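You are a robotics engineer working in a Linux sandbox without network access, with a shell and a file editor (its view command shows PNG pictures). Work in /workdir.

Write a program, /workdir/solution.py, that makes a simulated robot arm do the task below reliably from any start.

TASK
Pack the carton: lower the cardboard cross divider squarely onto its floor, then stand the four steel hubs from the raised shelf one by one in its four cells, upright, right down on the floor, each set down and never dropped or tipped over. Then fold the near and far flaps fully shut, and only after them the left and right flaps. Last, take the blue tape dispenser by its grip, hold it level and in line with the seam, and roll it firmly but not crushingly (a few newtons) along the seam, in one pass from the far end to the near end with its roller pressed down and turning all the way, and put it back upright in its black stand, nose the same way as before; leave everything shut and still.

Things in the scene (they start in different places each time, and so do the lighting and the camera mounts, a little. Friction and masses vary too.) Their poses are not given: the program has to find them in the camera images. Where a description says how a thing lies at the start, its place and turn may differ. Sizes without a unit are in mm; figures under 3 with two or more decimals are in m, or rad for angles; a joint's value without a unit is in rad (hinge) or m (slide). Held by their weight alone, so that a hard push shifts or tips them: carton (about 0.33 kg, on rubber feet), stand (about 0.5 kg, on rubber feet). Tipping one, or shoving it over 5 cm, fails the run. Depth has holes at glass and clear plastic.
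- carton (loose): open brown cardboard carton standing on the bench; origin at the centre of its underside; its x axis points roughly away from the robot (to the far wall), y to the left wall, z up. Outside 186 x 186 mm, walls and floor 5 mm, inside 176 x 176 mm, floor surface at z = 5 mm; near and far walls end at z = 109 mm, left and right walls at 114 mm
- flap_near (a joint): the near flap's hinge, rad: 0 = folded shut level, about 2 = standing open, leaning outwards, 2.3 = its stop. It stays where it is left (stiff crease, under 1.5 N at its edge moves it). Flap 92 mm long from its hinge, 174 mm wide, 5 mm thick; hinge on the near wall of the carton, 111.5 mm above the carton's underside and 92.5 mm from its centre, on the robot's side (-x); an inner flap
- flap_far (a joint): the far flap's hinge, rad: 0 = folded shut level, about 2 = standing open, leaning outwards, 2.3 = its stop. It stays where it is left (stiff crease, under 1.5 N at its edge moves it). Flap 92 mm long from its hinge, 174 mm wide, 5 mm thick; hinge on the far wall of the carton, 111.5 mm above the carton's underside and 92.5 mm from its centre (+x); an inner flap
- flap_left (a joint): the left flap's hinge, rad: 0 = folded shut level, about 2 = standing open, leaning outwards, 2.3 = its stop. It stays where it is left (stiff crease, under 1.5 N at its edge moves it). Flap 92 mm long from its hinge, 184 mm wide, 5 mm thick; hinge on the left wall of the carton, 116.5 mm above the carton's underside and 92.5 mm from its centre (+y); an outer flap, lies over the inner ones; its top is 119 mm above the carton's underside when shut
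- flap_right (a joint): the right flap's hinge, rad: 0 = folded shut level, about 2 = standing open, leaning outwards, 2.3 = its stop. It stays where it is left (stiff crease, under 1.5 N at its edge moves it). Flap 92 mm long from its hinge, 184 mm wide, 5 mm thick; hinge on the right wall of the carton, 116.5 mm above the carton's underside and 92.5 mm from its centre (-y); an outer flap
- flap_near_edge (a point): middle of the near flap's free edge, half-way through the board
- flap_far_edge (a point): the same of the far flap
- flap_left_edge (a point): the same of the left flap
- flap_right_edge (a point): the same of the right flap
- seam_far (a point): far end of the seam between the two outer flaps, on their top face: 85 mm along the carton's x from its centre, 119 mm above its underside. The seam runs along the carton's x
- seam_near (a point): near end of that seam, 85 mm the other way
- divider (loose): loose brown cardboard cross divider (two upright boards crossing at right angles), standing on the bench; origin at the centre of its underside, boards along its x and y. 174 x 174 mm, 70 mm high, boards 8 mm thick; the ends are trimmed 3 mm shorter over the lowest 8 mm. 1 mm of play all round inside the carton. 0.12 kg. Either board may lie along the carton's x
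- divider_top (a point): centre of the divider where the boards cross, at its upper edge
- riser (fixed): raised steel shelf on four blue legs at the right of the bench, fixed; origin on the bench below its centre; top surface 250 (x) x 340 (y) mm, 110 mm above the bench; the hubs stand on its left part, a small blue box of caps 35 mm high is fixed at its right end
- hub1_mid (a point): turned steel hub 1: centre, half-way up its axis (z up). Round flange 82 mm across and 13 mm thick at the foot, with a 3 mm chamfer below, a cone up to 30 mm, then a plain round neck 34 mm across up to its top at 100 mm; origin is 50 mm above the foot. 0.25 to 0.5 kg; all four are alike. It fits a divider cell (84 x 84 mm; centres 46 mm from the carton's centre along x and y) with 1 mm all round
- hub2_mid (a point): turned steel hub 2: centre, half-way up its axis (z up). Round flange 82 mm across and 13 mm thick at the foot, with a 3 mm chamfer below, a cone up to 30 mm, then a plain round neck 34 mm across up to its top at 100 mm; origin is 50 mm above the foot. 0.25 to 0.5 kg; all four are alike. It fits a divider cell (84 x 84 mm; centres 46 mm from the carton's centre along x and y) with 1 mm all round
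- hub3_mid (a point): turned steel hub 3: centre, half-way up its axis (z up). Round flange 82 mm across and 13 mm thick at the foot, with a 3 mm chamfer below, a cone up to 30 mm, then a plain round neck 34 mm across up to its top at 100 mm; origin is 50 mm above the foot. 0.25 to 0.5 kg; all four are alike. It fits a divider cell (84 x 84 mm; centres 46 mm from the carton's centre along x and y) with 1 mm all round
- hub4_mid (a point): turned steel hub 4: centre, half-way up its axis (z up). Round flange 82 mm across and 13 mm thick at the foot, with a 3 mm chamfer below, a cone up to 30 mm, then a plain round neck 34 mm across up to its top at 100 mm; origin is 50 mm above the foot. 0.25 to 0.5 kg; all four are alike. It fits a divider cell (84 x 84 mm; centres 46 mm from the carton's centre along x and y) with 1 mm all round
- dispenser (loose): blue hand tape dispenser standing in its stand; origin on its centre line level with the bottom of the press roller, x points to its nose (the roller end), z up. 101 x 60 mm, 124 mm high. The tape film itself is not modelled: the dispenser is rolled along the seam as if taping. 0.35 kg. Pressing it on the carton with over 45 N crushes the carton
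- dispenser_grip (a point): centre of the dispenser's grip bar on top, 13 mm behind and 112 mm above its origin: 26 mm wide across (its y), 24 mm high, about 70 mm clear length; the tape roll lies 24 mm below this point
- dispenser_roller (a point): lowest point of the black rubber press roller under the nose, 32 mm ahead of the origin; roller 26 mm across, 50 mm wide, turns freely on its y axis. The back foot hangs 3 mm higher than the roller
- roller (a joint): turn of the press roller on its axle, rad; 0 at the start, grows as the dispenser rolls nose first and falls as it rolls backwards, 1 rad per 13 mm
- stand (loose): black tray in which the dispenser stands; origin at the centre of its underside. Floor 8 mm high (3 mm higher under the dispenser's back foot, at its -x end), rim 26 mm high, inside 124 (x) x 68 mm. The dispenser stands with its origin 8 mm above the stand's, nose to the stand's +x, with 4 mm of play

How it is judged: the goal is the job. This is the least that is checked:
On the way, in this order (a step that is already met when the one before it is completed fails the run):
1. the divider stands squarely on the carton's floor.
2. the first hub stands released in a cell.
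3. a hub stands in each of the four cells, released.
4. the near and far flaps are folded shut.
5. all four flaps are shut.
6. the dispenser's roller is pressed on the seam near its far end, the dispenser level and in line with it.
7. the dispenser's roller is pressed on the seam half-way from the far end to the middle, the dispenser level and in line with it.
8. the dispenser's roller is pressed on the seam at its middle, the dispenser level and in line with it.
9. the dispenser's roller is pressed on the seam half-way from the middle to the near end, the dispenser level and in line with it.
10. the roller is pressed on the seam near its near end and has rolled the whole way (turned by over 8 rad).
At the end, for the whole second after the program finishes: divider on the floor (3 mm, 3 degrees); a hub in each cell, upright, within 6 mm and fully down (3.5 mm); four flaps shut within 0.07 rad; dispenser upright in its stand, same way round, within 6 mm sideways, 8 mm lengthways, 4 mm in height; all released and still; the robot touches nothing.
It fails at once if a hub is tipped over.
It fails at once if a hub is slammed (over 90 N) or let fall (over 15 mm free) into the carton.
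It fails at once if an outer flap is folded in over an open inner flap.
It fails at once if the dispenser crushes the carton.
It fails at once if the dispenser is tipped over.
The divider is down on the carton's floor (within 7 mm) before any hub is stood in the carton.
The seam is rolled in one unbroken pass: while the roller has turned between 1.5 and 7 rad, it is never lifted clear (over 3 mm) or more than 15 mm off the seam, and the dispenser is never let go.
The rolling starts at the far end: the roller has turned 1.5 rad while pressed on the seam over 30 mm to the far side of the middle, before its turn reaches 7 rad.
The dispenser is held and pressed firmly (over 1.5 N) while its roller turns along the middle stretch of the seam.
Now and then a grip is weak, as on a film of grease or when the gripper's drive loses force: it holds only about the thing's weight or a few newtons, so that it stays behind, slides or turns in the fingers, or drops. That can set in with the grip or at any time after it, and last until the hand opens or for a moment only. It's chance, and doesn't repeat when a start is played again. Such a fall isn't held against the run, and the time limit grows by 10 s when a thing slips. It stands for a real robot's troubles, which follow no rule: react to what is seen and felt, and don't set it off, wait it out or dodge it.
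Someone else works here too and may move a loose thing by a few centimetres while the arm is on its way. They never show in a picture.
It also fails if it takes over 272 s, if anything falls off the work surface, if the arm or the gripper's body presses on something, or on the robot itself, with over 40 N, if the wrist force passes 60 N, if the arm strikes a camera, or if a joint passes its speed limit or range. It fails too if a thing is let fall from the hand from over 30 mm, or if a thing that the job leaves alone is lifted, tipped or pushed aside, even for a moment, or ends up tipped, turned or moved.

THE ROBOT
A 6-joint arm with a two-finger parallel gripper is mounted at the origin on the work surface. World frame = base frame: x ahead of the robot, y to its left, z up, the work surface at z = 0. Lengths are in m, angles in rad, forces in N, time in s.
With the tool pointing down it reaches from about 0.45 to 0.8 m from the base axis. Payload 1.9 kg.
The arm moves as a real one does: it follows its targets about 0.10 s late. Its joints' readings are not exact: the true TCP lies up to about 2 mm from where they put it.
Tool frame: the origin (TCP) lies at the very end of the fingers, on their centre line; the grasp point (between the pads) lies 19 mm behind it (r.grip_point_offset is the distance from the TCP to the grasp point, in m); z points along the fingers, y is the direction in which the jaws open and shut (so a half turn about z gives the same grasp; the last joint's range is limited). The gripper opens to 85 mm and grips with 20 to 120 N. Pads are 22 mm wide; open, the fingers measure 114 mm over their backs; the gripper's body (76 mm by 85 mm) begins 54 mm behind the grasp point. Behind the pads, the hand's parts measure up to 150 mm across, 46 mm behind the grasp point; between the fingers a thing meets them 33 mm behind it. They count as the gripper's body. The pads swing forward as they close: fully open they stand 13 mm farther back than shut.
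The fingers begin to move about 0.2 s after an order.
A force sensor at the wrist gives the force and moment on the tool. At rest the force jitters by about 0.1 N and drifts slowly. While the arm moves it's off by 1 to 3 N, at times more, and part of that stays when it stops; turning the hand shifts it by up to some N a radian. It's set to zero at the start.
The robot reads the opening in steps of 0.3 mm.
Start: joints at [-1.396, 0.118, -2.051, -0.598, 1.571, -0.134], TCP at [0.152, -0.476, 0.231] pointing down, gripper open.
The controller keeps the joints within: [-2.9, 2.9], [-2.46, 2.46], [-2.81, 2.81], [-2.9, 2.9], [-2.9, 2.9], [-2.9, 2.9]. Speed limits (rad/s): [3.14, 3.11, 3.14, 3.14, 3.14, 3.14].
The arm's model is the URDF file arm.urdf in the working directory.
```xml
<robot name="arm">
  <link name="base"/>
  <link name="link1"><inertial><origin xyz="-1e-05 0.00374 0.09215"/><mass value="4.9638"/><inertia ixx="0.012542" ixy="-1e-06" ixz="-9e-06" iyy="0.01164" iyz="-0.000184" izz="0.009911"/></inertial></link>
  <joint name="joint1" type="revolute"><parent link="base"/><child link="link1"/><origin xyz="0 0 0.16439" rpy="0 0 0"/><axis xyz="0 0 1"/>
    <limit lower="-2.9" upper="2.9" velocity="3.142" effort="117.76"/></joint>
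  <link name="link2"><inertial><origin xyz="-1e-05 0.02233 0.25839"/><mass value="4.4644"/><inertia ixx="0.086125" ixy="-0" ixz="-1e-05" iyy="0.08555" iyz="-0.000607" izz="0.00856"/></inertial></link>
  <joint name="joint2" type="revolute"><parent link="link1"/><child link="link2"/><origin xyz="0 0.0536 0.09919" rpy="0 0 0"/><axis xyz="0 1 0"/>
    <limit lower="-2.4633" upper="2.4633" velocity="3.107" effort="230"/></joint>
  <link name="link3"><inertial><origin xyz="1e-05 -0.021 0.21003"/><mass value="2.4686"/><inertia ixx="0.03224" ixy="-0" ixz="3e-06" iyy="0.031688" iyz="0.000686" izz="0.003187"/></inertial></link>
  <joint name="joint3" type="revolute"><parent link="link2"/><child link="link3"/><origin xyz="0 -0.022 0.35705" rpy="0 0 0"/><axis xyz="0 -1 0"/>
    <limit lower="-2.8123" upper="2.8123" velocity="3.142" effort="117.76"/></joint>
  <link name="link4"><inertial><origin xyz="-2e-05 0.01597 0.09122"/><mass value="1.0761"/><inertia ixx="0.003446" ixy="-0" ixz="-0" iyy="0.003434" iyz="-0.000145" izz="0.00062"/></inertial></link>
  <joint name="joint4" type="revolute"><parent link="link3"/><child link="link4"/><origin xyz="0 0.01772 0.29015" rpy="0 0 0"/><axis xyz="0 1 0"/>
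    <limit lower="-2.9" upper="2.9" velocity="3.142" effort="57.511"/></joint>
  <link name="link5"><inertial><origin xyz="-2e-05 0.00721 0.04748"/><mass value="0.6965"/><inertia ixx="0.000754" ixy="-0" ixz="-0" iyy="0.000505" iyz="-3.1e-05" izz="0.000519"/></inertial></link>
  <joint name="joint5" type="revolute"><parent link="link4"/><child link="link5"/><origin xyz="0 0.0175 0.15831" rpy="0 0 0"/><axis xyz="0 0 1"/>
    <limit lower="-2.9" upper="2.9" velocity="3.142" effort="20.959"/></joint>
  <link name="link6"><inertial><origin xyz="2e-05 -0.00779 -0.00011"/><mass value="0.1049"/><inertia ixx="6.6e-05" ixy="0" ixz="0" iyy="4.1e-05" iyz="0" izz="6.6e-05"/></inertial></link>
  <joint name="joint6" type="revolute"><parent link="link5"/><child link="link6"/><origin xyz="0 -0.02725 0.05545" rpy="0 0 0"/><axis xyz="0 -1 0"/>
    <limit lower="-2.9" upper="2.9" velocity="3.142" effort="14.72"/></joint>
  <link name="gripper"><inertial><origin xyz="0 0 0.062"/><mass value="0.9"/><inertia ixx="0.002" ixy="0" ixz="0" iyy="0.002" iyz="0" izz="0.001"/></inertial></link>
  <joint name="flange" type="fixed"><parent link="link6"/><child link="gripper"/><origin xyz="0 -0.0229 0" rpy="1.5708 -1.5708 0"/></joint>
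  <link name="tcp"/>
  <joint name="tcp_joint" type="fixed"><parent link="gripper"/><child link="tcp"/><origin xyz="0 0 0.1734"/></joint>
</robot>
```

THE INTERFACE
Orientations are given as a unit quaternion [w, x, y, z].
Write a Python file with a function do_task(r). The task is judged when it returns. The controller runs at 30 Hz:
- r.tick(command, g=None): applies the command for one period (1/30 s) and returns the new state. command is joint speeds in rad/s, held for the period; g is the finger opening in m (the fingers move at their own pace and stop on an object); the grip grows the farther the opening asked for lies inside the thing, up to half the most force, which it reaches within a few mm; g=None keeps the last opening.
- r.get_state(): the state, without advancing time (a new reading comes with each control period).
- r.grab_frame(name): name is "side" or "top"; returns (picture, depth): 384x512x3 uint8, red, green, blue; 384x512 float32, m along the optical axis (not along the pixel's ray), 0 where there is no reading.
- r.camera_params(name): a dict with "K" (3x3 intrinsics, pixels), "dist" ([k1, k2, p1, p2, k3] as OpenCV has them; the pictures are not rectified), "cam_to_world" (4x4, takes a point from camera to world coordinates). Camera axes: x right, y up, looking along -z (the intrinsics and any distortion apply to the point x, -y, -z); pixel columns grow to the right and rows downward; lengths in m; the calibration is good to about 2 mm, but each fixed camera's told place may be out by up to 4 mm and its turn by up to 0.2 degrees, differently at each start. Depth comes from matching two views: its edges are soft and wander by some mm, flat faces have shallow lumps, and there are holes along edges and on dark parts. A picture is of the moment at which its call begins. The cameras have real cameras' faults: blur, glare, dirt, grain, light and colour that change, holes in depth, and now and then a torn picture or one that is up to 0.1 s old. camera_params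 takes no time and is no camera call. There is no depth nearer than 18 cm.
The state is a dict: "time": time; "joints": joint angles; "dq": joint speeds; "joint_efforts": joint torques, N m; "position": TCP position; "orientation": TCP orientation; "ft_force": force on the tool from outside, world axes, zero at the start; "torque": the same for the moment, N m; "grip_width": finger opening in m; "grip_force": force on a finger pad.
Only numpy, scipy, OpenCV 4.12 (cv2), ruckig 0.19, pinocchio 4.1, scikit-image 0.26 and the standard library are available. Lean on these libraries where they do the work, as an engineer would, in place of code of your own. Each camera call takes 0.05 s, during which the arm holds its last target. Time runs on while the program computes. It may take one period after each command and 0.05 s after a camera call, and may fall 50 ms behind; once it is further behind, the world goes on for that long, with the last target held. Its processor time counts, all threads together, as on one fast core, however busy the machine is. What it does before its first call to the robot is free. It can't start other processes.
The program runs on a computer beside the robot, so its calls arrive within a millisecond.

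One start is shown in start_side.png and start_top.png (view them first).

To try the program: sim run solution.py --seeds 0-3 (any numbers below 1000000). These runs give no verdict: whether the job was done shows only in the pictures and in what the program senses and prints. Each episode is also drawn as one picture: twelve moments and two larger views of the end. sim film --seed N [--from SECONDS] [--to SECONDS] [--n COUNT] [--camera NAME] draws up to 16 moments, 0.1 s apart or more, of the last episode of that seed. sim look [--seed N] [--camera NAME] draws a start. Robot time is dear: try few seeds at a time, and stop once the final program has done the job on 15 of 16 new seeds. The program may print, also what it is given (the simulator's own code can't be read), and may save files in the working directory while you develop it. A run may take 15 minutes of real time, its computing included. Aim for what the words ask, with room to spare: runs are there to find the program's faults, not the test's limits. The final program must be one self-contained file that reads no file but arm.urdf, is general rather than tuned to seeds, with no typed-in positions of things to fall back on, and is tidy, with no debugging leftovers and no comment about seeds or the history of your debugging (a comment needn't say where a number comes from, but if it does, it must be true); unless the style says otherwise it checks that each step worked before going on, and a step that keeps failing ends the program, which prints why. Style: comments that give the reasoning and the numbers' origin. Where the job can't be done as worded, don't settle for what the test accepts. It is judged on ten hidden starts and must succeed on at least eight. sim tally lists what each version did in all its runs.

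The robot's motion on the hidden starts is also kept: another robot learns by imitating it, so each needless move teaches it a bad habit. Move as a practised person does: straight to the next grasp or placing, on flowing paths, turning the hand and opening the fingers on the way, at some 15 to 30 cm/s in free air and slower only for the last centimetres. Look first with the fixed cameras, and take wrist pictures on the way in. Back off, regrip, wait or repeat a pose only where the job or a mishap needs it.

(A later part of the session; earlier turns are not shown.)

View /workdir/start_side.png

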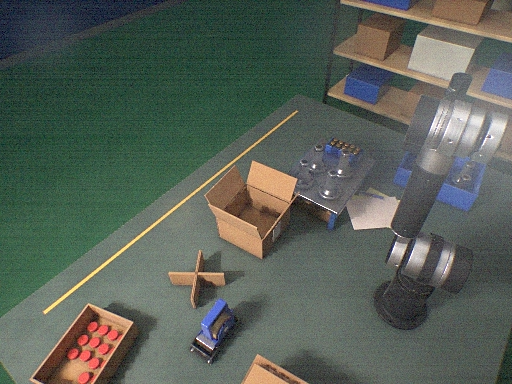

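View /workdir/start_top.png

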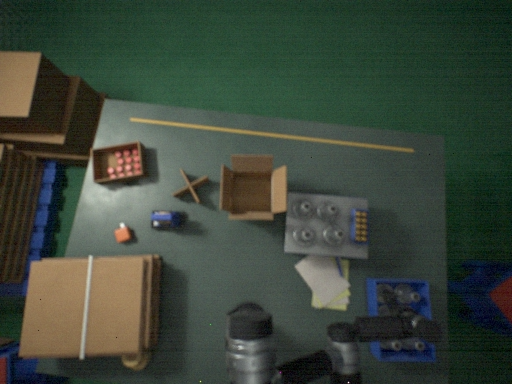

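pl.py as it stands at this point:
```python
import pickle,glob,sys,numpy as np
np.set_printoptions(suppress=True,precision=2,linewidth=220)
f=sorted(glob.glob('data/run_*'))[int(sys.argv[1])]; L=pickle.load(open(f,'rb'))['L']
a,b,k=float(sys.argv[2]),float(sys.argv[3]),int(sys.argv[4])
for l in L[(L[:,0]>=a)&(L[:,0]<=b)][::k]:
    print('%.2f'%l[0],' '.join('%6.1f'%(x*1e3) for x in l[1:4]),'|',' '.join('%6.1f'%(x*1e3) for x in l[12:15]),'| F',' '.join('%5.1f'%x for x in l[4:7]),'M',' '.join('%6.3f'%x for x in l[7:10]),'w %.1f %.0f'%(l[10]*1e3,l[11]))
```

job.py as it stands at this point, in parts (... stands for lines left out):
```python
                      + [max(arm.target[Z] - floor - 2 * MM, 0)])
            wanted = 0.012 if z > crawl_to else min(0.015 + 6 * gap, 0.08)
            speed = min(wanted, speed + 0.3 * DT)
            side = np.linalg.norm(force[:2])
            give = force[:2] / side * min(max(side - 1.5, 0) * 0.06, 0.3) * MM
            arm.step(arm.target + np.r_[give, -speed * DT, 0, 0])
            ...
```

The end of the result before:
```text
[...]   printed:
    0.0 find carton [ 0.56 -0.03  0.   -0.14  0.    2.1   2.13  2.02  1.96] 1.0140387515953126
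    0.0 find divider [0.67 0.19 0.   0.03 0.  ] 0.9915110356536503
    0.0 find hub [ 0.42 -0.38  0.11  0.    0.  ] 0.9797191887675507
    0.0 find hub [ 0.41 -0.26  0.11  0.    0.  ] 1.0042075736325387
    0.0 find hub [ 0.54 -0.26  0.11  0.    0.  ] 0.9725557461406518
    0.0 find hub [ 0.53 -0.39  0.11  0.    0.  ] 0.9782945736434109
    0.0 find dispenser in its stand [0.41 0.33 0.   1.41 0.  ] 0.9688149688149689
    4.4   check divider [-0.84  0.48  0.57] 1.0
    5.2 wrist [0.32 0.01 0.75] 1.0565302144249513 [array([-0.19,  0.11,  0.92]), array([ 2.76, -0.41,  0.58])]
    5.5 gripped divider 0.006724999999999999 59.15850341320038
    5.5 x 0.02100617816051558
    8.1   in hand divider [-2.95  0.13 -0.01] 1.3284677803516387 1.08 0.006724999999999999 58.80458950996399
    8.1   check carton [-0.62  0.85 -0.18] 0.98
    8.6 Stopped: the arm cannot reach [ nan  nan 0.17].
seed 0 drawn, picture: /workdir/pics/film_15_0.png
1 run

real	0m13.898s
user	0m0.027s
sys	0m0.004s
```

```bash
cd /workdir; sed -i 's/side = np.linalg.norm(force\[:2\])/side = np.linalg.norm(force[:2]) + 1e-9/' job.py; cat base.py job.py log.py > dev.py; time sim run dev.py --seeds 0
```

```text
seed 0: ran (82.83 s, 0.28 s of it while the program computed)
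  peaks (forces smoothed over 0.04 s; joint_speed as a share of its limit): {'wrist_N': 31.33, 'joint_speed': 0.53}
  printed:
    0.0 find carton [ 0.56 -0.03  0.   -0.14  0.    2.1   2.13  2.02  1.96] 1.0140387515953126
    0.0 find divider [0.67 0.19 0.   0.03 0.  ] 0.9915110356536503
    0.0 find hub [ 0.42 -0.38  0.11  0.    0.  ] 0.9797191887675507
    0.0 find hub [ 0.41 -0.26  0.11  0.    0.  ] 1.0042075736325387
    0.0 find hub [ 0.54 -0.26  0.11  0.    0.  ] 0.9725557461406518
    0.0 find hub [ 0.53 -0.39  0.11  0.    0.  ] 0.9782945736434109
    0.0 find dispenser in its stand [0.41 0.33 0.   1.41 0.  ] 0.9688149688149689
    4.4   check divider [ 0.47 -0.09  0.78] 0.96
    5.2 wrist [-0.28  0.16  0.72] 1.0535183349851338 [array([-0.94,  0.06,  1.17]), array([ 1.75,  0.33, -0.32])]
    5.5 gripped divider 0.006724999999999999 59.14951264858246
    5.5 x 0.021168943545972825
    8.1   in hand divider [-1.87  0.71  0.18] 0.2698859721422195 1.1 0.006724999999999999 58.79726707935333
    8.1   check carton [-0.69  0.59 -0.13] 0.98
    11.3   down 0.06062727361099557 [-4.5   0.52  9.94] bumps 0
    11.3   ended off [ 0.41 -0.1 ]
    11.5 wrist [ 0.53 -0.37  0.16] 1.0795847750865053 [array([-0.2 , -0.67, -0.18]), array([ 3.11, -0.35,  0.99])]
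    13.6   check hub [ 1.09 -0.76  0.  ] 0.95
    14.6 wrist [ 1.34 -2.81  1.85] 1.09277238403452 [array([ 1.56, -3.29,  2.34]), array([ 1.57, -2.98,  1.56])]
    14.9 gripped hub 0.032818 61.230082511901855
    17.0   in hand hub [-2.85  2.4  -0.2 ] 2.329778838157654 1.16 0.032818 60.47054171562195
    17.0   check carton [0.81 0.24 0.33] 0.96
    18.7   bump 67.70810490820797 [-1.01  1.87  3.87] [-0.12  0.11 -0.02] [1.62 4.79]
    19.1   bump 66.950496888256 [ 2.11 -0.77  3.7 ] [-0.13  0.08 -0.01] [4.  2.5]
    20.8   down 0.4723426097309885 [ 0.32 -0.69  7.73] bumps 2
    20.8   ended off [4.59 1.44]
    21.0 wrist [ 0.65 -0.11  1.03] 1.0693832599118942 [array([0.52, 0.06, 1.74]), array([ 1.77, -0.53, -0.38])]
    23.7   check hub [-0.2   0.16  0.  ] 0.97
    24.6 wrist [ 2.24 -2.67  1.97] 1.079 [array([ 3.03, -2.94,  2.85]), array([ 3.12, -3.06,  1.09])]
    24.9 gripped hub 0.032818 59.608513712882996
    27.2   in hand hub [ 3.11  1.78 -0.18] -3.279271143674851 1.1 0.032818 59.805028438568115
    27.2   check carton [ 5.39  2.11 -0.22] 0.92
    27.3   MOVED carton [7.31 2.28 0.05] 0.97
    30.3   down 1.2368038059601822 [-0.87 -1.58  4.67] bumps 0
    30.3   ended off [ 0.65 -0.03]
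    30.5 wrist [ 2.08 -0.38  1.23] 1.0819838056680162 [array([ 1.57, -0.41,  2.14]), array([ 3.73, -0.92, -0.15])]
    33.2   check hub [-0.41  0.1   0.  ] 0.99
    34.2 wrist [ 3.21 -4.26  0.49] 1.0868167202572347 [array([ 2.69, -4.87,  1.28]), array([ 4.38, -5.23,  0.14])]
    34.5 gripped hub 0.032818 60.57721495628357
    36.9   in hand hub [ 1.33  1.7  -0.65] -1.6869054143627487 1.13 0.032818 60.109241008758545
    36.9   check carton [0.42 1.57 0.02] 0.97
    39.7   down 2.6968137202477704 [0.13 3.95 3.47] bumps 0
    39.7   ended off [0.39 0.24]
    39.9 wrist [ 2.02 -0.95  2.05] 1.102112676056338 [array([ 1.27, -1.02,  2.44]), array([3.56, 0.02, 1.14])]
    42.5   check hub [-1.58 -2.77  0.  ] 0.96
    43.5 wrist [ 3.52 -3.25  0.43] 1.098976109215017 [array([ 2.99, -2.99,  0.85]), array([ 4.55, -4.21,  0.03])]
    43.8 gripped hub 0.032818 61.35230898857117
    46.1   in hand hub [-2.79  0.88 -0.66] 0.6883228386441866 1.15 0.032818 60.69764971733093
    46.1   check carton [ 1.97 -1.96 -0.26] 0.95
    49.1   down 0.07329156882694698 [-2.23  0.24 10.61] bumps 0
    49.1   ended off [ 0.84 -0.23]
    49.3 wrist [ 1.14 -0.36  1.63] 1.0905923344947734 [array([ 0.15, -0.34,  2.32]), array([ 3.93, -0.3 ,  0.32])]
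    53.4 flap 0 True 0.3787736692921922 [-8.33  0.92 10.58]
    57.4 flap 1 True 0.3767207889590917 [-5.41  1.29  9.54]
    61.1 flap 2 True 0.5628389767194814 [-1.21  0.72  7.05]
    64.8 flap 3 True 0.5774548506455612 [-0.29 -0.46  5.9 ]
    66.7   check dispenser in its stand [-0.05  1.21  0.37] 0.95
    67.6 wrist [-1.46  0.89  0.96] 1.0841836734693877 [array([-1.69,  0.64,  1.1 ]), array([-0.85,  1.74,  0.07])]
    67.9 gripped dispenser 0.025016999999999998 61.06548070907593
    71.1   in hand dispenser [-4.43  0.98 -0.76] 3.3660849911825994 1.02 0.025016999999999998 66.26962780952454
    71.1   check carton [ 2.04 -2.86 -0.01] 0.99
    71.2   MOVED carton [ 1.59 -3.72 -0.07] 0.98
    72.4 touch [-0.34  1.6   2.22]
    75.2 press [ 4.6  5.3  5.5  6.9 10.4 12.1 11.2 10.7 10.2  9.7  8.2  8.2  7.7  7.5  6.2  5.6  4.8  3.7  3.5  3.5  3.3  3.4  3.   2.   2.5  1.8  1.6  2.1  1.8  1.9  2.3  2.1  2.3  2.2  2.1  2.8  3.4  3.7  3.7
      4.5  3.8  4.3  4.3  4.6  4.5  4.1  5.   5.3  5.6  5.6  6.6  6.4  6.9  6.8  6.6  6.5  6.5  6.5  6.8  7.3  7.2  7.5  7.4  7.9  8.3  8.4  8.   7.7  7.6  6.9  6.8  7.   6.8  6.8  6.7  6.7  6.3  6.5
      6.3  6.4  6.3  6.7  6.   5.9  5.9]
    77.9   in hand dispenser [-0.61 -3.04 -1.91] 1.3011803132082735 0.91 0.025016999999999998 66.26251101493835
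    77.9   check stand [ 0.97  0.94 -0.04] 0.91
    78.7   bump 15.98583678084431 [-0.45  0.85  3.65] [-0.24 -0.04  0.  ] [-1.54  6.94]
    79.6   bump 7.00202104523863 [-3.53 -3.33  9.2 ] [ 0.54 -0.4  -0.12] [-13.43 -16.9 ]
    80.3   down 2.202399096275509 [-1.33  0.13  6.93] bumps 2
    80.5 wrist [-0.97  1.43  1.28] 1.078665827564506 [array([-1.27,  1.35,  1.58]), array([0.35, 1.55, 0.06])]
seed 0 drawn, picture: /workdir/pics/film_16_0.png
1 run

real	1m46.782s
user	0m0.020s
sys	0m0.011s
```

View /workdir/pics/film_16_0.png

```bash
cd /workdir; python3 pl.py -1 18.3 21.0 1; echo; python3 pl.py -1 52.6 53.8 1; echo;  python3 pl.py -1 71.9 75.4 2; echo; python3 pl.py -1 78.4 80.6 1
```

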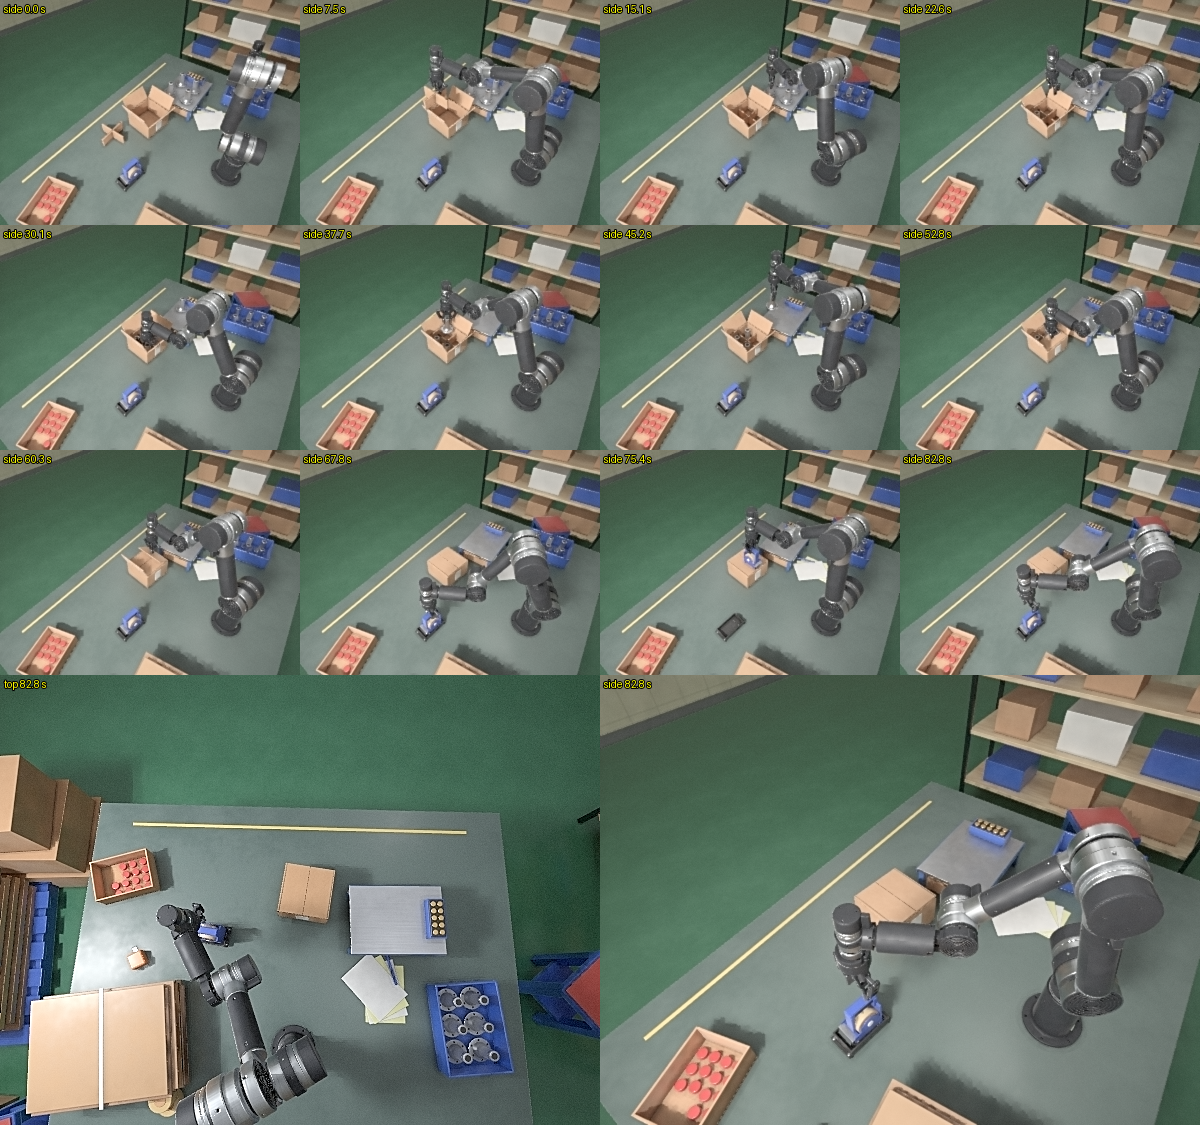

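```text
18.31  610.1    6.7  139.8 |  609.7    6.7  137.0 | F  -0.5  -0.3  -3.3 M  0.033  0.244 -0.000 w 32.8 61
18.34  610.0    6.7  138.3 |  609.7    6.7  136.1 | F  -0.1  -0.3  -3.5 M  0.009  0.077 -0.000 w 32.8 61
18.38  610.0    6.7  137.1 |  609.7    6.7  135.4 | F   0.5  -0.1  -3.4 M -0.004  0.013 -0.001 w 32.8 60
18.41  610.0    6.7  136.2 |  609.8    6.7  134.8 | F  -0.1  -0.3  -3.5 M  0.008  0.057 -0.010 w 32.8 60
18.44  610.1    6.7  135.6 |  609.9    6.7  134.3 | F  -0.7   0.0  -3.4 M  0.010  0.167  0.009 w 32.8 60
18.48  610.1    6.7  135.1 |  609.9    6.7  133.8 | F  -1.0  -0.1  -3.3 M  0.050  0.317  0.002 w 32.8 60
18.51  610.2    6.7  134.6 |  609.9    6.7  133.3 | F  -1.8   0.1  -2.8 M  0.075  0.476  0.016 w 32.8 60
18.54  610.2    6.6  134.2 |  609.9    6.7  132.8 | F  -2.3   0.1  -2.3 M  0.085  0.569  0.018 w 32.8 60
18.57  610.2    6.6  133.8 |  609.9    6.7  132.3 | F  -2.6   0.3  -2.1 M  0.091  0.629 -0.001 w 32.8 60
18.61  610.3    6.7  133.4 |  609.9    6.7  131.8 | F  -2.9   1.0  -1.5 M  0.199  0.706  0.003 w 32.8 61
18.64  610.3    6.7  133.0 |  609.9    6.7  131.3 | F  -3.1   1.5  -0.2 M  0.288  0.752 -0.021 w 32.8 61
18.68  610.5    6.7  132.7 |  609.9    6.7  130.8 | F  -3.2   1.8   1.1 M  0.384  0.865 -0.017 w 32.8 61
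18.71  610.6    6.7  132.4 |  609.9    6.7  130.3 | F  -3.3   2.1   1.9 M  0.391  0.885 -0.024 w 32.8 61
18.74  610.6    6.9  132.3 |  610.0    7.0  133.0 | F  -3.0   1.0   1.0 M  0.167  0.743 -0.042 w 32.8 61
18.77  610.6    7.0  132.3 |  610.1    7.3  133.0 | F  -2.1   0.3   0.5 M -0.021  0.603 -0.011 w 32.8 61
18.81  610.6    7.1  132.3 |  610.2    7.5  133.0 | F  -1.7   0.1  -0.3 M -0.117  0.531 -0.028 w 32.8 61
18.84  610.6    7.3  132.2 |  610.3    7.8  133.0 | F  -1.2  -0.4  -0.4 M -0.226  0.324 -0.007 w 32.8 61
18.88  610.4    7.4  132.1 |  610.3    7.8  133.0 | F   0.7  -0.8   0.2 M -0.345 -0.087  0.017 w 32.8 61
18.91  610.3    7.5  132.0 |  610.3    7.8  132.7 | F   1.3  -1.2   0.0 M -0.383 -0.183  0.046 w 32.8 61
18.94  610.3    7.6  132.0 |  610.4    7.8  132.3 | F   1.3  -1.3  -0.0 M -0.399 -0.208  0.043 w 32.8 61
18.98  610.3    7.6  132.0 |  610.5    7.8  131.9 | F   1.1  -1.3  -0.2 M -0.365 -0.177  0.046 w 32.8 61
19.01  610.3    7.6  132.0 |  610.6    7.7  131.5 | F   1.2  -1.3  -0.2 M -0.375 -0.188  0.041 w 32.8 61
19.04  610.3    7.6  132.0 |  610.7    7.7  131.1 | F   0.6  -1.3  -0.9 M -0.339 -0.080  0.033 w 32.8 61
19.07  610.4    7.6  132.1 |  610.9    7.6  130.7 | F   0.2  -1.2  -0.8 M -0.302  0.033  0.003 w 32.8 61
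19.11  610.5    7.6  132.0 |  610.9    7.6  130.3 | F  -0.1  -0.8   0.9 M -0.246  0.107 -0.009 w 32.8 61
19.14  610.7    7.6  131.7 |  611.0    7.6  129.9 | F  -0.9  -0.0   3.2 M -0.159  0.305 -0.013 w 32.8 61
19.18  610.9    7.6  131.8 |  611.3    7.7  132.3 | F  -3.4   0.4   0.4 M -0.008  0.957 -0.038 w 32.8 61
19.21  611.0    7.6  131.9 |  611.5    7.9  132.3 | F  -2.7  -0.9  -0.7 M -0.297  0.742 -0.037 w 32.8 61
19.24  611.1    7.7  131.9 |  611.8    8.0  132.3 | F  -3.2  -1.3  -1.5 M -0.395  0.811 -0.047 w 32.8 61
19.27  611.2    7.8  132.1 |  612.0    8.2  132.3 | F  -2.5  -1.0  -3.0 M -0.249  0.640 -0.022 w 32.8 61
19.31  611.5    8.0  132.3 |  612.0    8.2  132.3 | F  -1.9  -0.6  -4.0 M -0.064  0.489 -0.014 w 32.8 61
19.34  611.7    8.1  132.5 |  612.0    8.2  131.9 | F  -1.3  -0.5  -4.4 M -0.047  0.417 -0.024 w 32.8 60
19.38  611.9    8.2  132.4 |  612.0    8.2  131.5 | F  -2.3  -0.6  -2.9 M -0.045  0.556 -0.020 w 32.8 60
19.41  611.8    8.2  132.1 |  612.0    8.2  131.1 | F  -1.5  -0.4  -2.3 M -0.045  0.387 -0.001 w 32.8 61
19.44  611.7    8.3  131.6 |  612.0    8.2  130.7 | F  -0.4   0.4  -3.7 M  0.091  0.112  0.007 w 32.8 61
19.48  611.6    8.4  131.1 |  612.0    8.2  130.3 | F   0.2  -0.1  -3.7 M  0.050 -0.029  0.007 w 32.8 61
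19.51  611.5    8.4  130.5 |  612.0    8.2  129.9 | F   0.4  -0.1  -3.6 M  0.066 -0.006  0.004 w 32.8 61
19.54  611.6    8.4  130.1 |  612.1    8.2  129.5 | F   0.2  -0.0  -3.7 M  0.062  0.013  0.012 w 32.8 61
19.57  611.8    8.4  129.8 |  612.2    8.2  129.1 | F   0.1   0.1  -3.2 M  0.105  0.112  0.009 w 32.8 61
19.61  612.0    8.4  129.5 |  612.2    8.2  128.7 | F  -2.0   1.0  -2.7 M  0.182  0.578 -0.004 w 32.8 61
19.64  612.3    8.3  129.2 |  612.2    8.2  128.0 | F  -2.2   0.5  -2.5 M  0.090  0.566  0.009 w 32.8 61
19.68  612.6    8.3  128.9 |  612.2    8.2  126.9 | F  -2.3   0.2  -2.8 M  0.044  0.580  0.002 w 32.8 61
19.71  613.0    8.3  128.5 |  612.2    8.2  125.6 | F  -2.4  -0.2  -2.4 M  0.035  0.597 -0.017 w 32.8 61
19.74  613.6    8.2  127.9 |  612.2    8.2  124.0 | F  -2.6  -0.1  -2.3 M  0.035  0.583 -0.003 w 32.8 61
19.77  614.1    8.1  127.1 |  612.2    8.2  122.1 | F  -1.6   0.0  -2.1 M  0.045  0.483 -0.003 w 32.8 61
19.81  614.4    8.1  125.6 |  612.2    8.2  119.9 | F  -1.7  -0.1  -2.2 M  0.062  0.484  0.005 w 32.8 61
19.84  614.4    8.1  123.6 |  612.2    8.2  117.3 | F  -1.9  -0.6  -2.9 M  0.067  0.402  0.001 w 32.8 61
19.88  614.2    8.1  121.1 |  612.2    8.2  114.7 | F  -0.4  -1.0  -3.9 M  0.001  0.015  0.005 w 32.8 61
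19.91  614.0    8.2  118.2 |  612.2    8.2  112.0 | F   0.1  -0.7  -3.3 M  0.003 -0.014  0.011 w 32.8 61
19.94  613.7    8.2  115.2 |  612.3    8.2  109.3 | F   0.0  -0.8  -3.7 M  0.000 -0.003  0.006 w 32.8 61
19.98  613.4    8.2  112.1 |  612.3    8.2  106.7 | F   0.4  -0.9  -3.8 M -0.004  0.000 -0.003 w 32.8 61
20.01  613.2    8.2  109.0 |  612.4    8.2  104.0 | F   1.1  -0.4  -4.1 M -0.054 -0.182  0.011 w 32.8 60
20.04  613.1    8.2  106.1 |  612.4    8.2  101.3 | F   0.5  -0.7  -3.7 M -0.005 -0.156  0.011 w 32.8 60
20.07  613.1    8.2  103.4 |  612.5    8.2   98.7 | F   1.4  -0.2  -4.1 M -0.023 -0.154 -0.011 w 32.8 60
20.11  613.1    8.2  100.7 |  612.6    8.1   96.0 | F   1.4  -1.1  -3.6 M -0.020 -0.101  0.002 w 32.8 60
20.14  613.2    8.2   97.9 |  612.7    8.1   93.3 | F   0.8  -1.1  -3.6 M -0.012 -0.068  0.008 w 32.8 60
20.18  613.2    8.2   95.2 |  612.8    8.1   90.7 | F   0.3  -0.9  -3.1 M  0.005 -0.042 -0.005 w 32.8 60
20.21  613.2    8.2   92.5 |  612.9    8.1   88.0 | F  -0.2  -0.3  -3.2 M  0.001  0.002  0.006 w 32.8 60
20.24  613.3    8.2   89.9 |  613.0    8.0   85.3 | F  -0.2  -0.5  -3.8 M -0.012 -0.018 -0.004 w 32.8 60
20.27  613.3    8.2   87.2 |  613.0    8.0   82.7 | F   0.8  -0.9  -3.8 M -0.013 -0.014 -0.001 w 32.8 60
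20.31  613.4    8.2   84.5 |  613.0    8.0   80.0 | F   0.6   0.2  -4.0 M -0.002 -0.021 -0.001 w 32.8 60
20.34  613.4    8.2   81.9 |  613.1    8.0   77.3 | F   0.5  -0.5  -3.8 M -0.007 -0.021  0.007 w 32.8 60
20.38  613.5    8.2   79.3 |  613.2    8.0   74.8 | F   0.8  -0.4  -3.6 M -0.009 -0.015  0.001 w 32.8 60
20.41  613.5    8.2   76.7 |  613.2    8.0   72.7 | F   0.5   0.1  -3.8 M  0.002 -0.008  0.014 w 32.8 60
20.44  613.4    8.2   74.2 |  613.3    8.0   71.1 | F   0.4   0.3  -3.6 M -0.017 -0.024  0.001 w 32.8 60
20.48  613.4    8.2   72.1 |  613.4    8.0   69.8 | F  -0.0  -0.2  -4.0 M -0.004 -0.011  0.002 w 32.8 60
20.51  613.3    8.2   70.4 |  613.5    8.0   68.7 | F  -0.1  -0.4  -4.3 M -0.000 -0.018  0.013 w 32.8 60
20.54  613.4    8.2   69.1 |  613.5    8.0   67.9 | F   0.3  -0.2  -3.9 M  0.011 -0.017  0.011 w 32.8 60
20.57  613.5    8.2   68.2 |  613.5    8.0   67.2 | F   0.5  -0.3  -4.0 M -0.005 -0.020  0.011 w 32.8 60
20.61  613.6    8.2   67.5 |  613.6    8.0   66.7 | F   0.7  -0.1  -4.0 M -0.000 -0.001  0.010 w 32.8 60
20.64  613.7    8.2   67.1 |  613.6    8.0   66.2 | F   0.6  -0.5  -3.9 M -0.003 -0.015  0.002 w 32.8 60
20.68  613.9    8.2   66.8 |  613.7    8.0   65.7 | F   0.6  -0.2  -3.8 M  0.019  0.000  0.011 w 32.8 60
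20.71  614.0    8.2   66.4 |  613.8    8.0   65.2 | F   0.4  -0.3  -3.6 M  0.000 -0.013  0.019 w 32.8 60
20.74  614.0    8.1   66.1 |  613.9    8.0   64.7 | F  -0.2  -0.6  -2.8 M -0.001  0.044  0.027 w 32.8 60
20.77  614.1    8.1   65.7 |  613.9    8.0   64.2 | F  -0.3  -1.1  -1.2 M -0.006  0.089  0.033 w 32.8 60
20.81  614.3    8.1   65.5 |  614.0    8.0   63.7 | F  -1.8  -0.8   5.1 M  0.191  0.583  0.065 w 32.8 61
20.84  614.6    8.1   65.4 |  614.0    8.0   63.2 | F  -4.7  -0.9  10.9 M  0.325  1.349  0.113 w 32.8 62
20.88  614.7    8.1   65.4 |  614.3    8.1   65.5 | F  -4.6  -1.0  10.1 M  0.316  1.343  0.085 w 32.8 62
20.91  614.7    8.1   65.4 |  614.3    8.1   65.5 | F  -4.7  -0.8  10.4 M  0.321  1.348  0.092 w 32.8 62
20.94  614.7    8.1   65.4 |  614.3    8.1   65.5 | F  -4.7  -0.9  10.4 M  0.321  1.346  0.105 w 32.8 62
20.98  614.7    8.1   65.4 |  614.3    8.1   65.5 | F  -4.7  -0.9  10.3 M  0.314  1.344  0.105 w 32.8 62

52.61  522.5  -28.0  143.4 |  526.6  -25.2  137.1 | F   1.1   0.4   1.9 M  0.093 -0.093  0.005 w 0.0 0
52.64  524.3  -28.3  139.8 |  528.0  -25.4  133.4 | F   0.9   0.4   1.5 M  0.079 -0.100  0.004 w 0.0 0
52.67  525.8  -28.5  136.2 |  529.3  -25.6  129.7 | F   1.3   0.6   0.7 M  0.075 -0.100 -0.001 w 0.0 0
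52.71  527.1  -28.7  132.5 |  530.2  -25.7  126.4 | F   1.8   0.8   1.1 M  0.058 -0.146  0.009 w 0.0 0
52.74  528.1  -28.8  128.9 |  530.8  -25.8  123.9 | F   1.4   1.1   0.7 M  0.032 -0.145  0.003 w 0.0 0
52.77  528.8  -28.9  125.6 |  531.2  -25.9  122.1 | F   1.5   0.7  -0.2 M -0.013 -0.144  0.012 w 0.0 0
52.81  529.2  -28.8  123.0 |  531.4  -25.9  121.1 | F   0.8  -0.5   0.3 M -0.104 -0.080 -0.009 w 0.0 0
52.84  529.5  -28.7  121.1 |  531.5  -25.9  120.3 | F   0.8  -0.5   0.2 M -0.116 -0.001  0.007 w 0.0 0
52.88  529.8  -28.4  120.0 |  531.5  -25.9  119.8 | F   0.1   0.0   0.4 M -0.077  0.042  0.015 w -0.0 0
52.91  530.2  -28.1  119.5 |  531.5  -25.9  119.3 | F  -0.1  -0.6   0.4 M -0.067  0.061 -0.009 w -0.0 0
52.94  530.5  -27.8  119.3 |  531.5  -25.9  118.8 | F  -0.1  -0.4   0.6 M -0.049  0.056  0.001 w -0.0 0
52.98  530.9  -27.5  119.3 |  531.6  -25.9  118.3 | F  -0.4  -0.5   0.9 M -0.046  0.058  0.006 w -0.0 0
53.01  531.2  -27.2  119.2 |  531.6  -25.9  117.8 | F  -0.3  -0.1   0.8 M -0.037  0.056  0.009 w -0.0 0
53.04  531.5  -27.0  119.1 |  531.6  -25.9  117.4 | F  -0.3  -0.3   0.7 M -0.049  0.068  0.014 w -0.0 0
53.08  531.7  -26.8  118.8 |  531.6  -25.9  116.9 | F  -0.5  -0.2   0.9 M -0.035  0.065  0.003 w -0.0 0
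53.11  531.9  -26.7  118.4 |  531.7  -25.9  116.4 | F  -0.5  -0.2   0.9 M -0.053  0.059  0.005 w -0.0 0
53.14  532.1  -26.5  118.0 |  531.7  -25.9  115.9 | F  -0.0   0.1   1.2 M -0.052  0.051  0.003 w -0.0 0
53.17  532.2  -26.4  117.5 |  531.7  -25.9  115.4 | F   0.0  -0.2   1.2 M -0.064  0.059  0.001 w -0.0 0
53.21  532.4  -26.3  117.0 |  531.7  -25.9  114.9 | F   0.1  -0.4   0.9 M -0.055  0.056  0.005 w -0.0 0
53.24  532.5  -26.3  116.5 |  531.8  -25.9  114.4 | F  -0.1  -0.4   0.5 M -0.023  0.060  0.007 w -0.0 0
53.27  532.7  -26.2  116.0 |  531.8  -25.9  113.9 | F  -0.3  -0.5   0.9 M -0.011  0.077  0.004 w -0.0 0
53.31  532.8  -26.2  115.5 |  531.8  -25.9  113.5 | F  -0.3   0.0   0.8 M -0.005  0.072 -0.001 w -0.0 0
53.34  533.0  -26.2  115.1 |  531.8  -25.9  113.0 | F  -0.3   0.3   0.7 M -0.002  0.074  0.008 w -0.0 0
53.38  533.1  -26.2  114.7 |  531.9  -25.9  112.5 | F  -0.5   0.4   0.6 M  0.006  0.101 -0.004 w 0.0 0
53.41  533.3  -26.2  114.4 |  531.9  -26.0  112.0 | F  -8.3   0.9  10.6 M  0.146  1.634  0.001 w 0.0 5
53.44  533.6  -26.2  114.2 |  531.9  -26.0  111.5 | F -14.6   1.4  16.6 M  0.260  2.910 -0.005 w 0.0 8
53.48  533.6  -26.2  114.2 |  533.3  -26.2  114.4 | F -15.1   1.8  17.8 M  0.324  2.956 -0.010 w 0.0 9
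53.51  533.6  -26.2  114.2 |  533.3  -26.2  114.8 | F -15.9   1.6  17.5 M  0.294  3.142 -0.004 w 0.0 9
53.54  533.5  -26.2  114.2 |  533.3  -26.2  115.9 | F -13.1   1.0  15.9 M  0.210  2.629  0.012 w 0.0 8
53.58  533.4  -26.2  114.5 |  533.3  -26.2  117.8 | F  -7.0   0.3   6.9 M  0.049  1.387  0.005 w 0.0 4
53.61  533.1  -26.1  115.1 |  533.3  -26.2  120.5 | F   0.2   0.1  -0.9 M  0.025 -0.002  0.019 w 0.0 0
53.64  532.8  -26.1  116.5 |  533.3  -26.2  124.0 | F   0.3   0.8  -0.7 M  0.010 -0.007  0.001 w 0.0 0
53.67  532.5  -26.0  118.9 |  533.3  -26.2  128.2 | F   0.7   0.8  -0.4 M  0.001 -0.005  0.008 w 0.0 0
53.71  532.4  -26.0  122.3 |  533.3  -26.2  133.2 | F   0.1   1.1  -1.2 M -0.002  0.001  0.002 w 0.0 0
53.74  532.4  -26.0  126.6 |  533.3  -26.2  138.9 | F   0.3   0.5  -0.2 M  0.017 -0.016 -0.003 w 0.0 0
53.77  532.5  -26.0  131.9 |  533.3  -26.2  145.5 | F   0.1   0.4  -1.1 M  0.001 -0.012  0.009 w 0.0 0

71.91  692.4  -49.1  221.6 |  692.2  -49.2  220.3 | F  -0.4  -0.3  -2.9 M  0.014 -0.003  0.001 w 25.0 66
71.97  692.5  -49.3  220.8 |  692.3  -49.4  219.5 | F  -0.4   0.0  -3.0 M -0.006  0.009  0.002 w 25.0 66
72.04  692.6  -49.4  220.0 |  692.4  -49.5  218.7 | F  -0.5  -0.3  -2.6 M  0.011 -0.000  0.003 w 25.0 66
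72.11  692.6  -49.6  219.2 |  692.4  -49.7  218.0 | F  -0.3  -0.1  -3.1 M -0.006 -0.007 -0.005 w 25.0 66
72.17  692.7  -49.7  218.4 |  692.5  -49.9  217.2 | F  -0.4   0.0  -3.0 M  0.024  0.013 -0.003 w 25.0 66
72.24  692.8  -49.9  217.7 |  692.6  -50.0  216.4 | F  -0.4   0.2  -2.9 M  0.003 -0.002  0.001 w 25.0 66
72.31  692.8  -50.1  216.9 |  692.6  -50.2  215.6 | F  -0.3   0.2  -3.0 M  0.014  0.006  0.003 w 25.0 66
72.38  693.0  -50.2  216.2 |  692.7  -50.4  214.9 | F  -0.1   0.2  -0.4 M  0.161  0.116 -0.012 w 25.0 67
72.44  693.2  -50.3  216.2 |  693.0  -50.2  216.2 | F  -0.5   0.8   1.3 M  0.266  0.216 -0.026 w 25.0 67
72.51  693.2  -50.3  216.1 |  691.4  -50.0  216.2 | F   0.4   0.6   2.9 M  0.233  0.089 -0.011 w 25.0 67
72.58  691.9  -50.1  215.8 |  687.7  -49.5  216.2 | F   0.9  -0.0   8.1 M  0.140  0.212 -0.014 w 25.0 68
72.64  688.5  -49.6  215.9 |  683.7  -49.0  216.4 | F   0.5   0.7   6.7 M  0.095  0.163  0.002 w 25.0 68
72.71  684.2  -49.0  215.9 |  679.8  -48.5  216.6 | F   0.2   0.3   5.7 M  0.185  0.166 -0.014 w 25.0 68
72.78  680.0  -48.5  215.9 |  675.9  -48.0  216.7 | F   1.1   0.4   4.2 M  0.238  0.114 -0.017 w 25.0 67
72.84  675.8  -47.9  216.0 |  671.9  -47.5  216.8 | F   0.6   0.2   3.5 M  0.263  0.093 -0.026 w 25.0 67
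72.91  671.5  -47.4  216.0 |  668.0  -47.0  216.9 | F  -0.3   0.7   1.6 M  0.280  0.045 -0.037 w 25.0 67
72.97  667.3  -46.8  216.1 |  664.1  -46.5  216.9 | F   0.3   0.6  -0.3 M  0.293  0.006 -0.038 w 25.0 67
73.04  663.2  -46.3  216.1 |  660.1  -45.9  216.8 | F   0.6   0.4  -0.5 M  0.331 -0.035 -0.047 w 25.0 67
73.11  659.2  -45.7  216.2 |  656.2  -45.4  216.7 | F   0.4   1.1  -0.6 M  0.338 -0.040 -0.050 w 25.0 67
73.17  655.2  -45.2  216.2 |  652.3  -44.9  216.6 | F  -0.4   1.4  -2.0 M  0.389 -0.070 -0.046 w 25.0 66
73.24  651.3  -44.8  216.3 |  648.3  -44.4  216.5 | F   0.1   1.0  -2.2 M  0.275 -0.064 -0.034 w 25.0 66
73.31  647.4  -44.3  216.3 |  644.4  -43.9  216.3 | F  -0.3   0.3  -1.9 M  0.221 -0.057 -0.031 w 25.0 66
73.38  643.5  -43.9  216.3 |  640.5  -43.4  216.2 | F   0.3  -0.0  -2.1 M  0.230 -0.069 -0.028 w 25.0 66
73.44  639.6  -43.4  216.3 |  636.5  -42.9  216.0 | F   0.0   0.1  -1.9 M  0.270 -0.069 -0.035 w 25.0 66
73.51  635.8  -42.9  216.3 |  632.6  -42.4  215.8 | F   0.5   0.8  -1.8 M  0.299 -0.073 -0.048 w 25.0 66
73.58  631.9  -42.3  216.3 |  628.7  -41.8  215.7 | F   0.2   0.6  -1.2 M  0.301 -0.080 -0.033 w 25.0 66
73.64  628.0  -41.8  216.3 |  624.7  -41.3  215.5 | F  -0.0   1.0  -0.3 M  0.335 -0.043 -0.058 w 25.0 66
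73.71  624.2  -41.3  216.3 |  620.8  -40.8  215.4 | F   0.1   0.8   0.5 M  0.374 -0.048 -0.073 w 25.0 67
73.78  620.3  -40.8  216.3 |  616.8  -40.3  215.4 | F   0.8   1.6   0.3 M  0.387 -0.040 -0.062 w 25.0 67
73.84  616.4  -40.2  216.3 |  612.9  -39.8  215.3 | F   0.7   1.7   0.6 M  0.419 -0.004 -0.062 w 25.0 67
73.91  612.5  -39.7  216.3 |  609.0  -39.3  215.2 | F   0.9   1.4   0.1 M  0.438 -0.002 -0.066 w 25.0 67
73.97  608.6  -39.2  216.2 |  605.0  -38.8  215.2 | F   0.4   1.8   1.3 M  0.482 -0.000 -0.064 w 25.0 67
74.04  604.7  -38.7  216.2 |  601.1  -38.2  215.1 | F   0.7   1.5   1.6 M  0.507  0.019 -0.080 w 25.0 67
74.11  600.7  -38.2  216.2 |  597.2  -37.7  215.1 | F   0.8   2.0   2.4 M  0.546  0.016 -0.095 w 25.0 67
74.17  596.8  -37.7  216.2 |  593.2  -37.2  215.1 | F   0.3   2.1   2.8 M  0.586  0.038 -0.093 w 25.0 67
74.24  592.8  -37.1  216.2 |  589.3  -36.7  215.2 | F   0.6   1.6   2.5 M  0.607  0.033 -0.084 w 25.0 67
74.31  588.9  -36.6  216.1 |  585.4  -36.2  215.2 | F   0.4   2.1   2.5 M  0.654  0.037 -0.106 w 25.0 67
74.38  584.9  -36.1  216.1 |  581.4  -35.7  215.2 | F   0.2   1.5   3.3 M  0.694  0.021 -0.098 w 25.0 67
74.44  581.0  -35.6  216.1 |  577.5  -35.2  215.2 | F   0.1   2.3   3.5 M  0.724  0.034 -0.102 w 25.0 67
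74.51  577.0  -35.1  216.1 |  573.6  -34.7  215.3 | F   0.4   3.0   3.9 M  0.766  0.026 -0.114 w 25.0 67
74.58  573.0  -34.5  216.1 |  569.6  -34.1  215.4 | F   0.6   2.8   4.4 M  0.791  0.019 -0.120 w 25.0 67
74.64  569.1  -34.0  216.1 |  565.7  -33.6  215.5 | F   1.3   2.5   3.7 M  0.825  0.019 -0.122 w 25.0 67
74.71  565.1  -33.5  216.1 |  561.8  -33.1  215.5 | F   1.0   3.2   2.9 M  0.862  0.012 -0.138 w 25.0 67
74.78  561.1  -33.0  216.1 |  557.8  -32.6  215.6 | F   0.7   3.3   3.0 M  0.917  0.001 -0.131 w 25.0 67
74.84  557.2  -32.5  216.1 |  553.9  -32.1  215.6 | F   0.1   2.9   2.8 M  0.947 -0.005 -0.138 w 25.0 67
74.91  553.2  -31.9  216.1 |  550.0  -31.6  215.7 | F   0.7   3.0   2.7 M  0.995 -0.030 -0.157 w 25.0 67
74.97  549.3  -31.4  216.1 |  546.0  -31.1  215.7 | F  -0.0   3.3   2.5 M  1.019 -0.032 -0.163 w 25.0 67
75.04  545.3  -30.9  216.1 |  542.1  -30.5  215.7 | F   0.2   3.1   2.4 M  1.051 -0.039 -0.169 w 25.0 67
75.11  541.4  -30.4  216.1 |  538.2  -30.0  215.7 | F   0.3   4.1   2.7 M  1.102 -0.047 -0.158 w 25.0 67
75.17  537.4  -29.9  216.1 |  534.2  -29.5  215.7 | F   0.8   3.6   1.9 M  1.104 -0.055 -0.174 w 25.0 67
75.24  533.7  -29.4  216.1 |  531.3  -29.1  215.7 | F  -0.3   4.0   1.7 M  1.148  0.003 -0.172 w 25.0 67
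75.31  531.2  -29.1  216.2 |  530.9  -29.1  216.5 | F  -0.7   2.9  -0.3 M  0.814  0.123 -0.121 w 25.0 67
75.38  530.7  -29.3  217.4 |  530.8  -29.0  220.3 | F   0.4   0.0  -2.4 M -0.004 -0.112  0.008 w 25.0 66

78.42  407.9  317.5  123.1 |  407.2  317.9  121.1 | F   0.4   0.4  -3.1 M  0.006 -0.005  0.002 w 25.0 66
78.46  407.9  317.6  122.3 |  407.2  317.9  120.6 | F   0.2   0.2  -2.9 M  0.005  0.005 -0.009 w 25.0 66
78.49  407.9  317.8  121.8 |  407.2  317.9  120.1 | F  -0.0  -0.1  -3.1 M -0.003 -0.005  0.012 w 25.0 66
78.53  407.9  317.8  121.3 |  407.2  317.9  119.6 | F   0.2  -0.2  -2.8 M  0.003  0.006 -0.001 w 25.0 66
78.56  407.9  317.9  120.9 |  407.2  317.9  119.1 | F   0.3  -0.3  -2.7 M -0.002  0.004  0.006 w 25.0 66
78.59  407.9  318.0  120.4 |  407.2  317.9  118.6 | F  -0.1  -0.1  -2.7 M -0.004  0.000  0.001 w 25.0 66
78.62  407.8  318.1  120.0 |  407.2  317.9  118.1 | F   0.1  -0.2  -3.0 M -0.001 -0.004  0.001 w 25.0 66
78.66  407.8  318.1  119.4 |  407.2  317.9  117.6 | F   0.2   0.1  -2.9 M -0.003 -0.007  0.005 w 25.0 66
78.69  407.8  318.2  119.0 |  407.2  317.9  117.1 | F  -0.4   0.9   0.5 M -0.017  0.072  0.008 w 25.0 67
78.72  408.0  318.3  118.7 |  407.2  317.9  116.6 | F  -1.4   0.8   3.3 M -0.173  0.290 -0.055 w 25.0 67
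78.76  408.0  318.4  118.6 |  407.1  318.2  119.3 | F  -1.0  -0.2   2.9 M -0.323  0.113 -0.028 w 25.0 67
78.79  407.9  318.5  118.6 |  407.0  318.5  119.3 | F  -0.1  -0.3   2.9 M -0.406 -0.054 -0.029 w 25.0 67
78.83  407.8  318.6  118.6 |  407.0  318.8  119.3 | F   1.0  -0.6   3.1 M -0.475 -0.336 -0.001 w 25.0 67
78.86  407.4  318.6  118.4 |  406.9  319.1  119.3 | F  -0.6   1.1  -2.1 M  0.342  0.228  0.015 w 25.0 66
78.89  406.8  318.5  117.9 |  406.9  319.1  119.3 | F   1.1  -0.1  -2.6 M -0.013 -0.072  0.005 w 25.0 66
78.92  406.3  318.5  117.5 |  406.9  319.1  119.0 | F   0.3  -0.1  -3.4 M -0.050 -0.024  0.015 w 25.0 66
78.96  406.2  318.5  117.4 |  406.9  319.1  118.6 | F   0.2   0.4  -3.0 M  0.013 -0.016  0.009 w 25.0 66
78.99  406.2  318.6  117.4 |  406.9  319.1  118.2 | F   0.1   0.4  -3.1 M  0.009  0.012  0.003 w 25.0 66
79.03  406.1  318.6  117.4 |  406.9  319.1  117.8 | F   0.1   0.3  -2.9 M  0.021 -0.015  0.017 w 25.0 66
79.06  406.1  318.6  117.4 |  406.9  319.1  117.4 | F   0.2   0.2  -3.0 M  0.013 -0.008  0.006 w 25.0 66
79.09  406.1  318.6  117.4 |  406.9  319.1  117.0 | F   0.2   0.3  -3.1 M -0.004 -0.016 -0.004 w 25.0 66
79.12  406.3  318.7  117.5 |  406.9  319.1  116.6 | F   0.1   0.4  -3.2 M -0.008  0.009  0.002 w 25.0 66
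79.16  406.5  318.8  117.6 |  406.9  319.1  116.2 | F   0.0   0.5  -3.0 M -0.007  0.001 -0.001 w 25.0 66
79.19  406.9  319.0  117.6 |  406.9  319.1  115.8 | F   0.1   0.4  -2.8 M -0.001 -0.018 -0.001 w 25.0 66
79.22  407.1  319.2  117.4 |  406.9  319.1  115.4 | F   0.1   0.4  -3.0 M -0.007 -0.013  0.009 w 25.0 66
79.26  407.3  319.3  117.1 |  406.9  319.1  115.0 | F   0.4   0.2  -2.8 M  0.000 -0.017  0.009 w 25.0 66
79.29  407.4  319.3  116.6 |  406.9  319.1  114.6 | F   0.4   0.1  -3.0 M -0.008 -0.008 -0.005 w 25.0 66
79.33  407.5  319.4  116.2 |  406.9  319.1  114.2 | F  -0.3   0.1  -2.9 M  0.011  0.177 -0.016 w 25.0 66
79.36  407.6  319.5  115.7 |  406.9  319.1  113.5 | F  -1.1   0.2  -2.6 M  0.007  0.434 -0.044 w 25.0 66
79.39  407.8  319.6  115.2 |  406.9  319.1  112.7 | F  -2.0   0.1  -2.4 M  0.070  0.712 -0.085 w 25.0 66
79.42  407.9  319.7  114.6 |  406.9  319.1  111.7 | F  -1.6   0.1  -2.3 M  0.051  0.620 -0.075 w 25.0 66
79.46  408.0  319.7  113.8 |  406.9  319.0  110.6 | F  -1.9   0.6  -2.2 M  0.070  0.598 -0.064 w 25.0 66
79.49  408.0  319.7  112.7 |  406.9  319.0  109.2 | F  -2.0   0.8  -1.9 M  0.064  0.541 -0.067 w 25.0 66
79.53  407.9  319.7  111.4 |  406.8  319.1  107.8 | F  -0.9   0.3  -2.3 M  0.050  0.355 -0.052 w 25.0 66
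79.56  407.8  319.6  110.0 |  406.8  319.1  106.8 | F  -3.6  -3.1   6.3 M -0.346  0.633 -0.132 w 25.0 68
79.59  408.3  320.0  109.6 |  406.8  319.1  105.9 | F -12.6  -6.3  25.7 M -0.994  2.543 -0.368 w 25.0 70
79.62  408.6  320.1  109.6 |  406.6  318.8  110.3 | F  -6.2  -3.3  13.0 M -0.295  1.245 -0.103 w 25.0 69
79.66  408.5  320.1  109.8 |  406.4  318.6  110.3 | F  -2.1   0.5   2.5 M  0.388  0.466 -0.143 w 25.0 67
79.69  408.3  320.0  110.0 |  406.2  318.4  110.3 | F  -0.0   1.4  -0.5 M  0.394 -0.044  0.025 w 25.0 67
79.72  408.0  319.8  110.1 |  406.1  318.1  110.3 | F   0.5   0.4  -1.0 M  0.146 -0.188 -0.002 w 25.0 67
79.76  407.6  319.6  110.1 |  406.1  318.1  110.3 | F   0.7   0.3  -0.6 M  0.150 -0.224 -0.005 w 25.0 67
79.79  407.2  319.4  110.1 |  406.1  318.1  110.0 | F   0.3   0.1  -0.4 M  0.180 -0.203 -0.001 w 25.0 67
79.83  406.9  319.1  109.8 |  406.1  318.1  109.6 | F   0.2  -0.5  -3.1 M -0.069  0.027  0.003 w 25.0 66
79.86  406.5  318.9  109.5 |  406.1  318.1  109.2 | F   0.1   0.3  -3.0 M -0.019  0.021  0.002 w 25.0 66
79.89  406.2  318.7  109.2 |  406.1  318.1  108.8 | F   0.1   0.7  -3.1 M -0.013  0.008  0.006 w 25.0 66
79.92  406.0  318.6  109.0 |  406.1  318.1  108.4 | F   0.3   0.4  -3.0 M -0.008  0.005 -0.000 w 25.0 66
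79.96  405.8  318.5  108.9 |  406.1  318.1  108.0 | F   0.3   0.4  -3.3 M -0.002  0.001  0.007 w 25.0 66
79.99  405.7  318.5  108.8 |  406.1  318.1  107.6 | F   0.2   0.1  -2.9 M -0.006 -0.008  0.006 w 25.0 66
80.03  405.6  318.4  108.6 |  406.1  318.1  107.2 | F  -0.0   0.1  -3.3 M -0.021  0.025  0.004 w 25.0 66
80.06  405.7  318.4  108.4 |  406.1  318.1  106.8 | F   0.2   0.0  -3.2 M -0.023  0.005  0.009 w 25.0 66
80.09  405.8  318.5  108.2 |  406.1  318.1  106.4 | F   0.3  -0.0  -3.0 M  0.001 -0.016  0.001 w 25.0 66
80.12  405.9  318.6  107.8 |  406.1  318.1  106.0 | F   0.3  -0.1  -2.9 M  0.002 -0.023  0.008 w 25.0 66
80.16  406.0  318.6  107.4 |  406.1  318.1  105.6 | F   0.1   0.1  -3.4 M -0.011 -0.021 -0.000 w 25.0 66
80.19  406.0  318.6  106.8 |  406.1  318.1  105.0 | F  -0.1   0.0  -3.2 M -0.007 -0.007  0.002 w 25.0 66
80.22  406.0  318.6  106.2 |  406.1  318.1  104.5 | F   0.2   0.2  -2.9 M -0.009  0.000  0.004 w 25.0 66
80.26  406.0  318.6  105.6 |  406.1  318.1  104.0 | F   0.1   0.1  -2.9 M  0.006 -0.012 -0.014 w 25.0 66
80.29  406.1  318.8  105.2 |  406.1  318.1  103.5 | F  -1.2   0.3   3.9 M  0.246  0.388  0.048 w 25.0 67
80.33  406.4  319.0  105.0 |  406.1  318.1  103.0 | F  -3.8   0.4   6.1 M  0.444  1.056  0.158 w 25.0 67
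80.36  406.4  319.1  104.9 |  406.1  318.8  105.2 | F  -3.2   0.0   6.7 M  0.503  0.881  0.122 w 25.0 68
80.39  406.4  319.1  104.9 |  406.1  318.8  105.2 | F  -3.1   0.1   6.9 M  0.463  0.851  0.116 w 25.0 68
80.42  406.4  319.2  104.9 |  406.1  318.8  105.2 | F  -3.0   0.4   6.8 M  0.491  0.830  0.125 w 25.0 68
80.46  406.4  319.2  104.9 |  406.1  318.8  105.2 | F  -2.9   0.4   6.9 M  0.506  0.839  0.128 w 25.0 68
80.49  406.4  319.1  104.9 |  406.1  318.8  105.2 | F  -2.9   0.3   6.9 M  0.487  0.834  0.126 w 25.0 68
80.53  406.4  319.1  104.9 |  406.1  318.8  105.2 | F  -3.0   0.2   6.8 M  0.483  0.853  0.126 w 25.0 68
```

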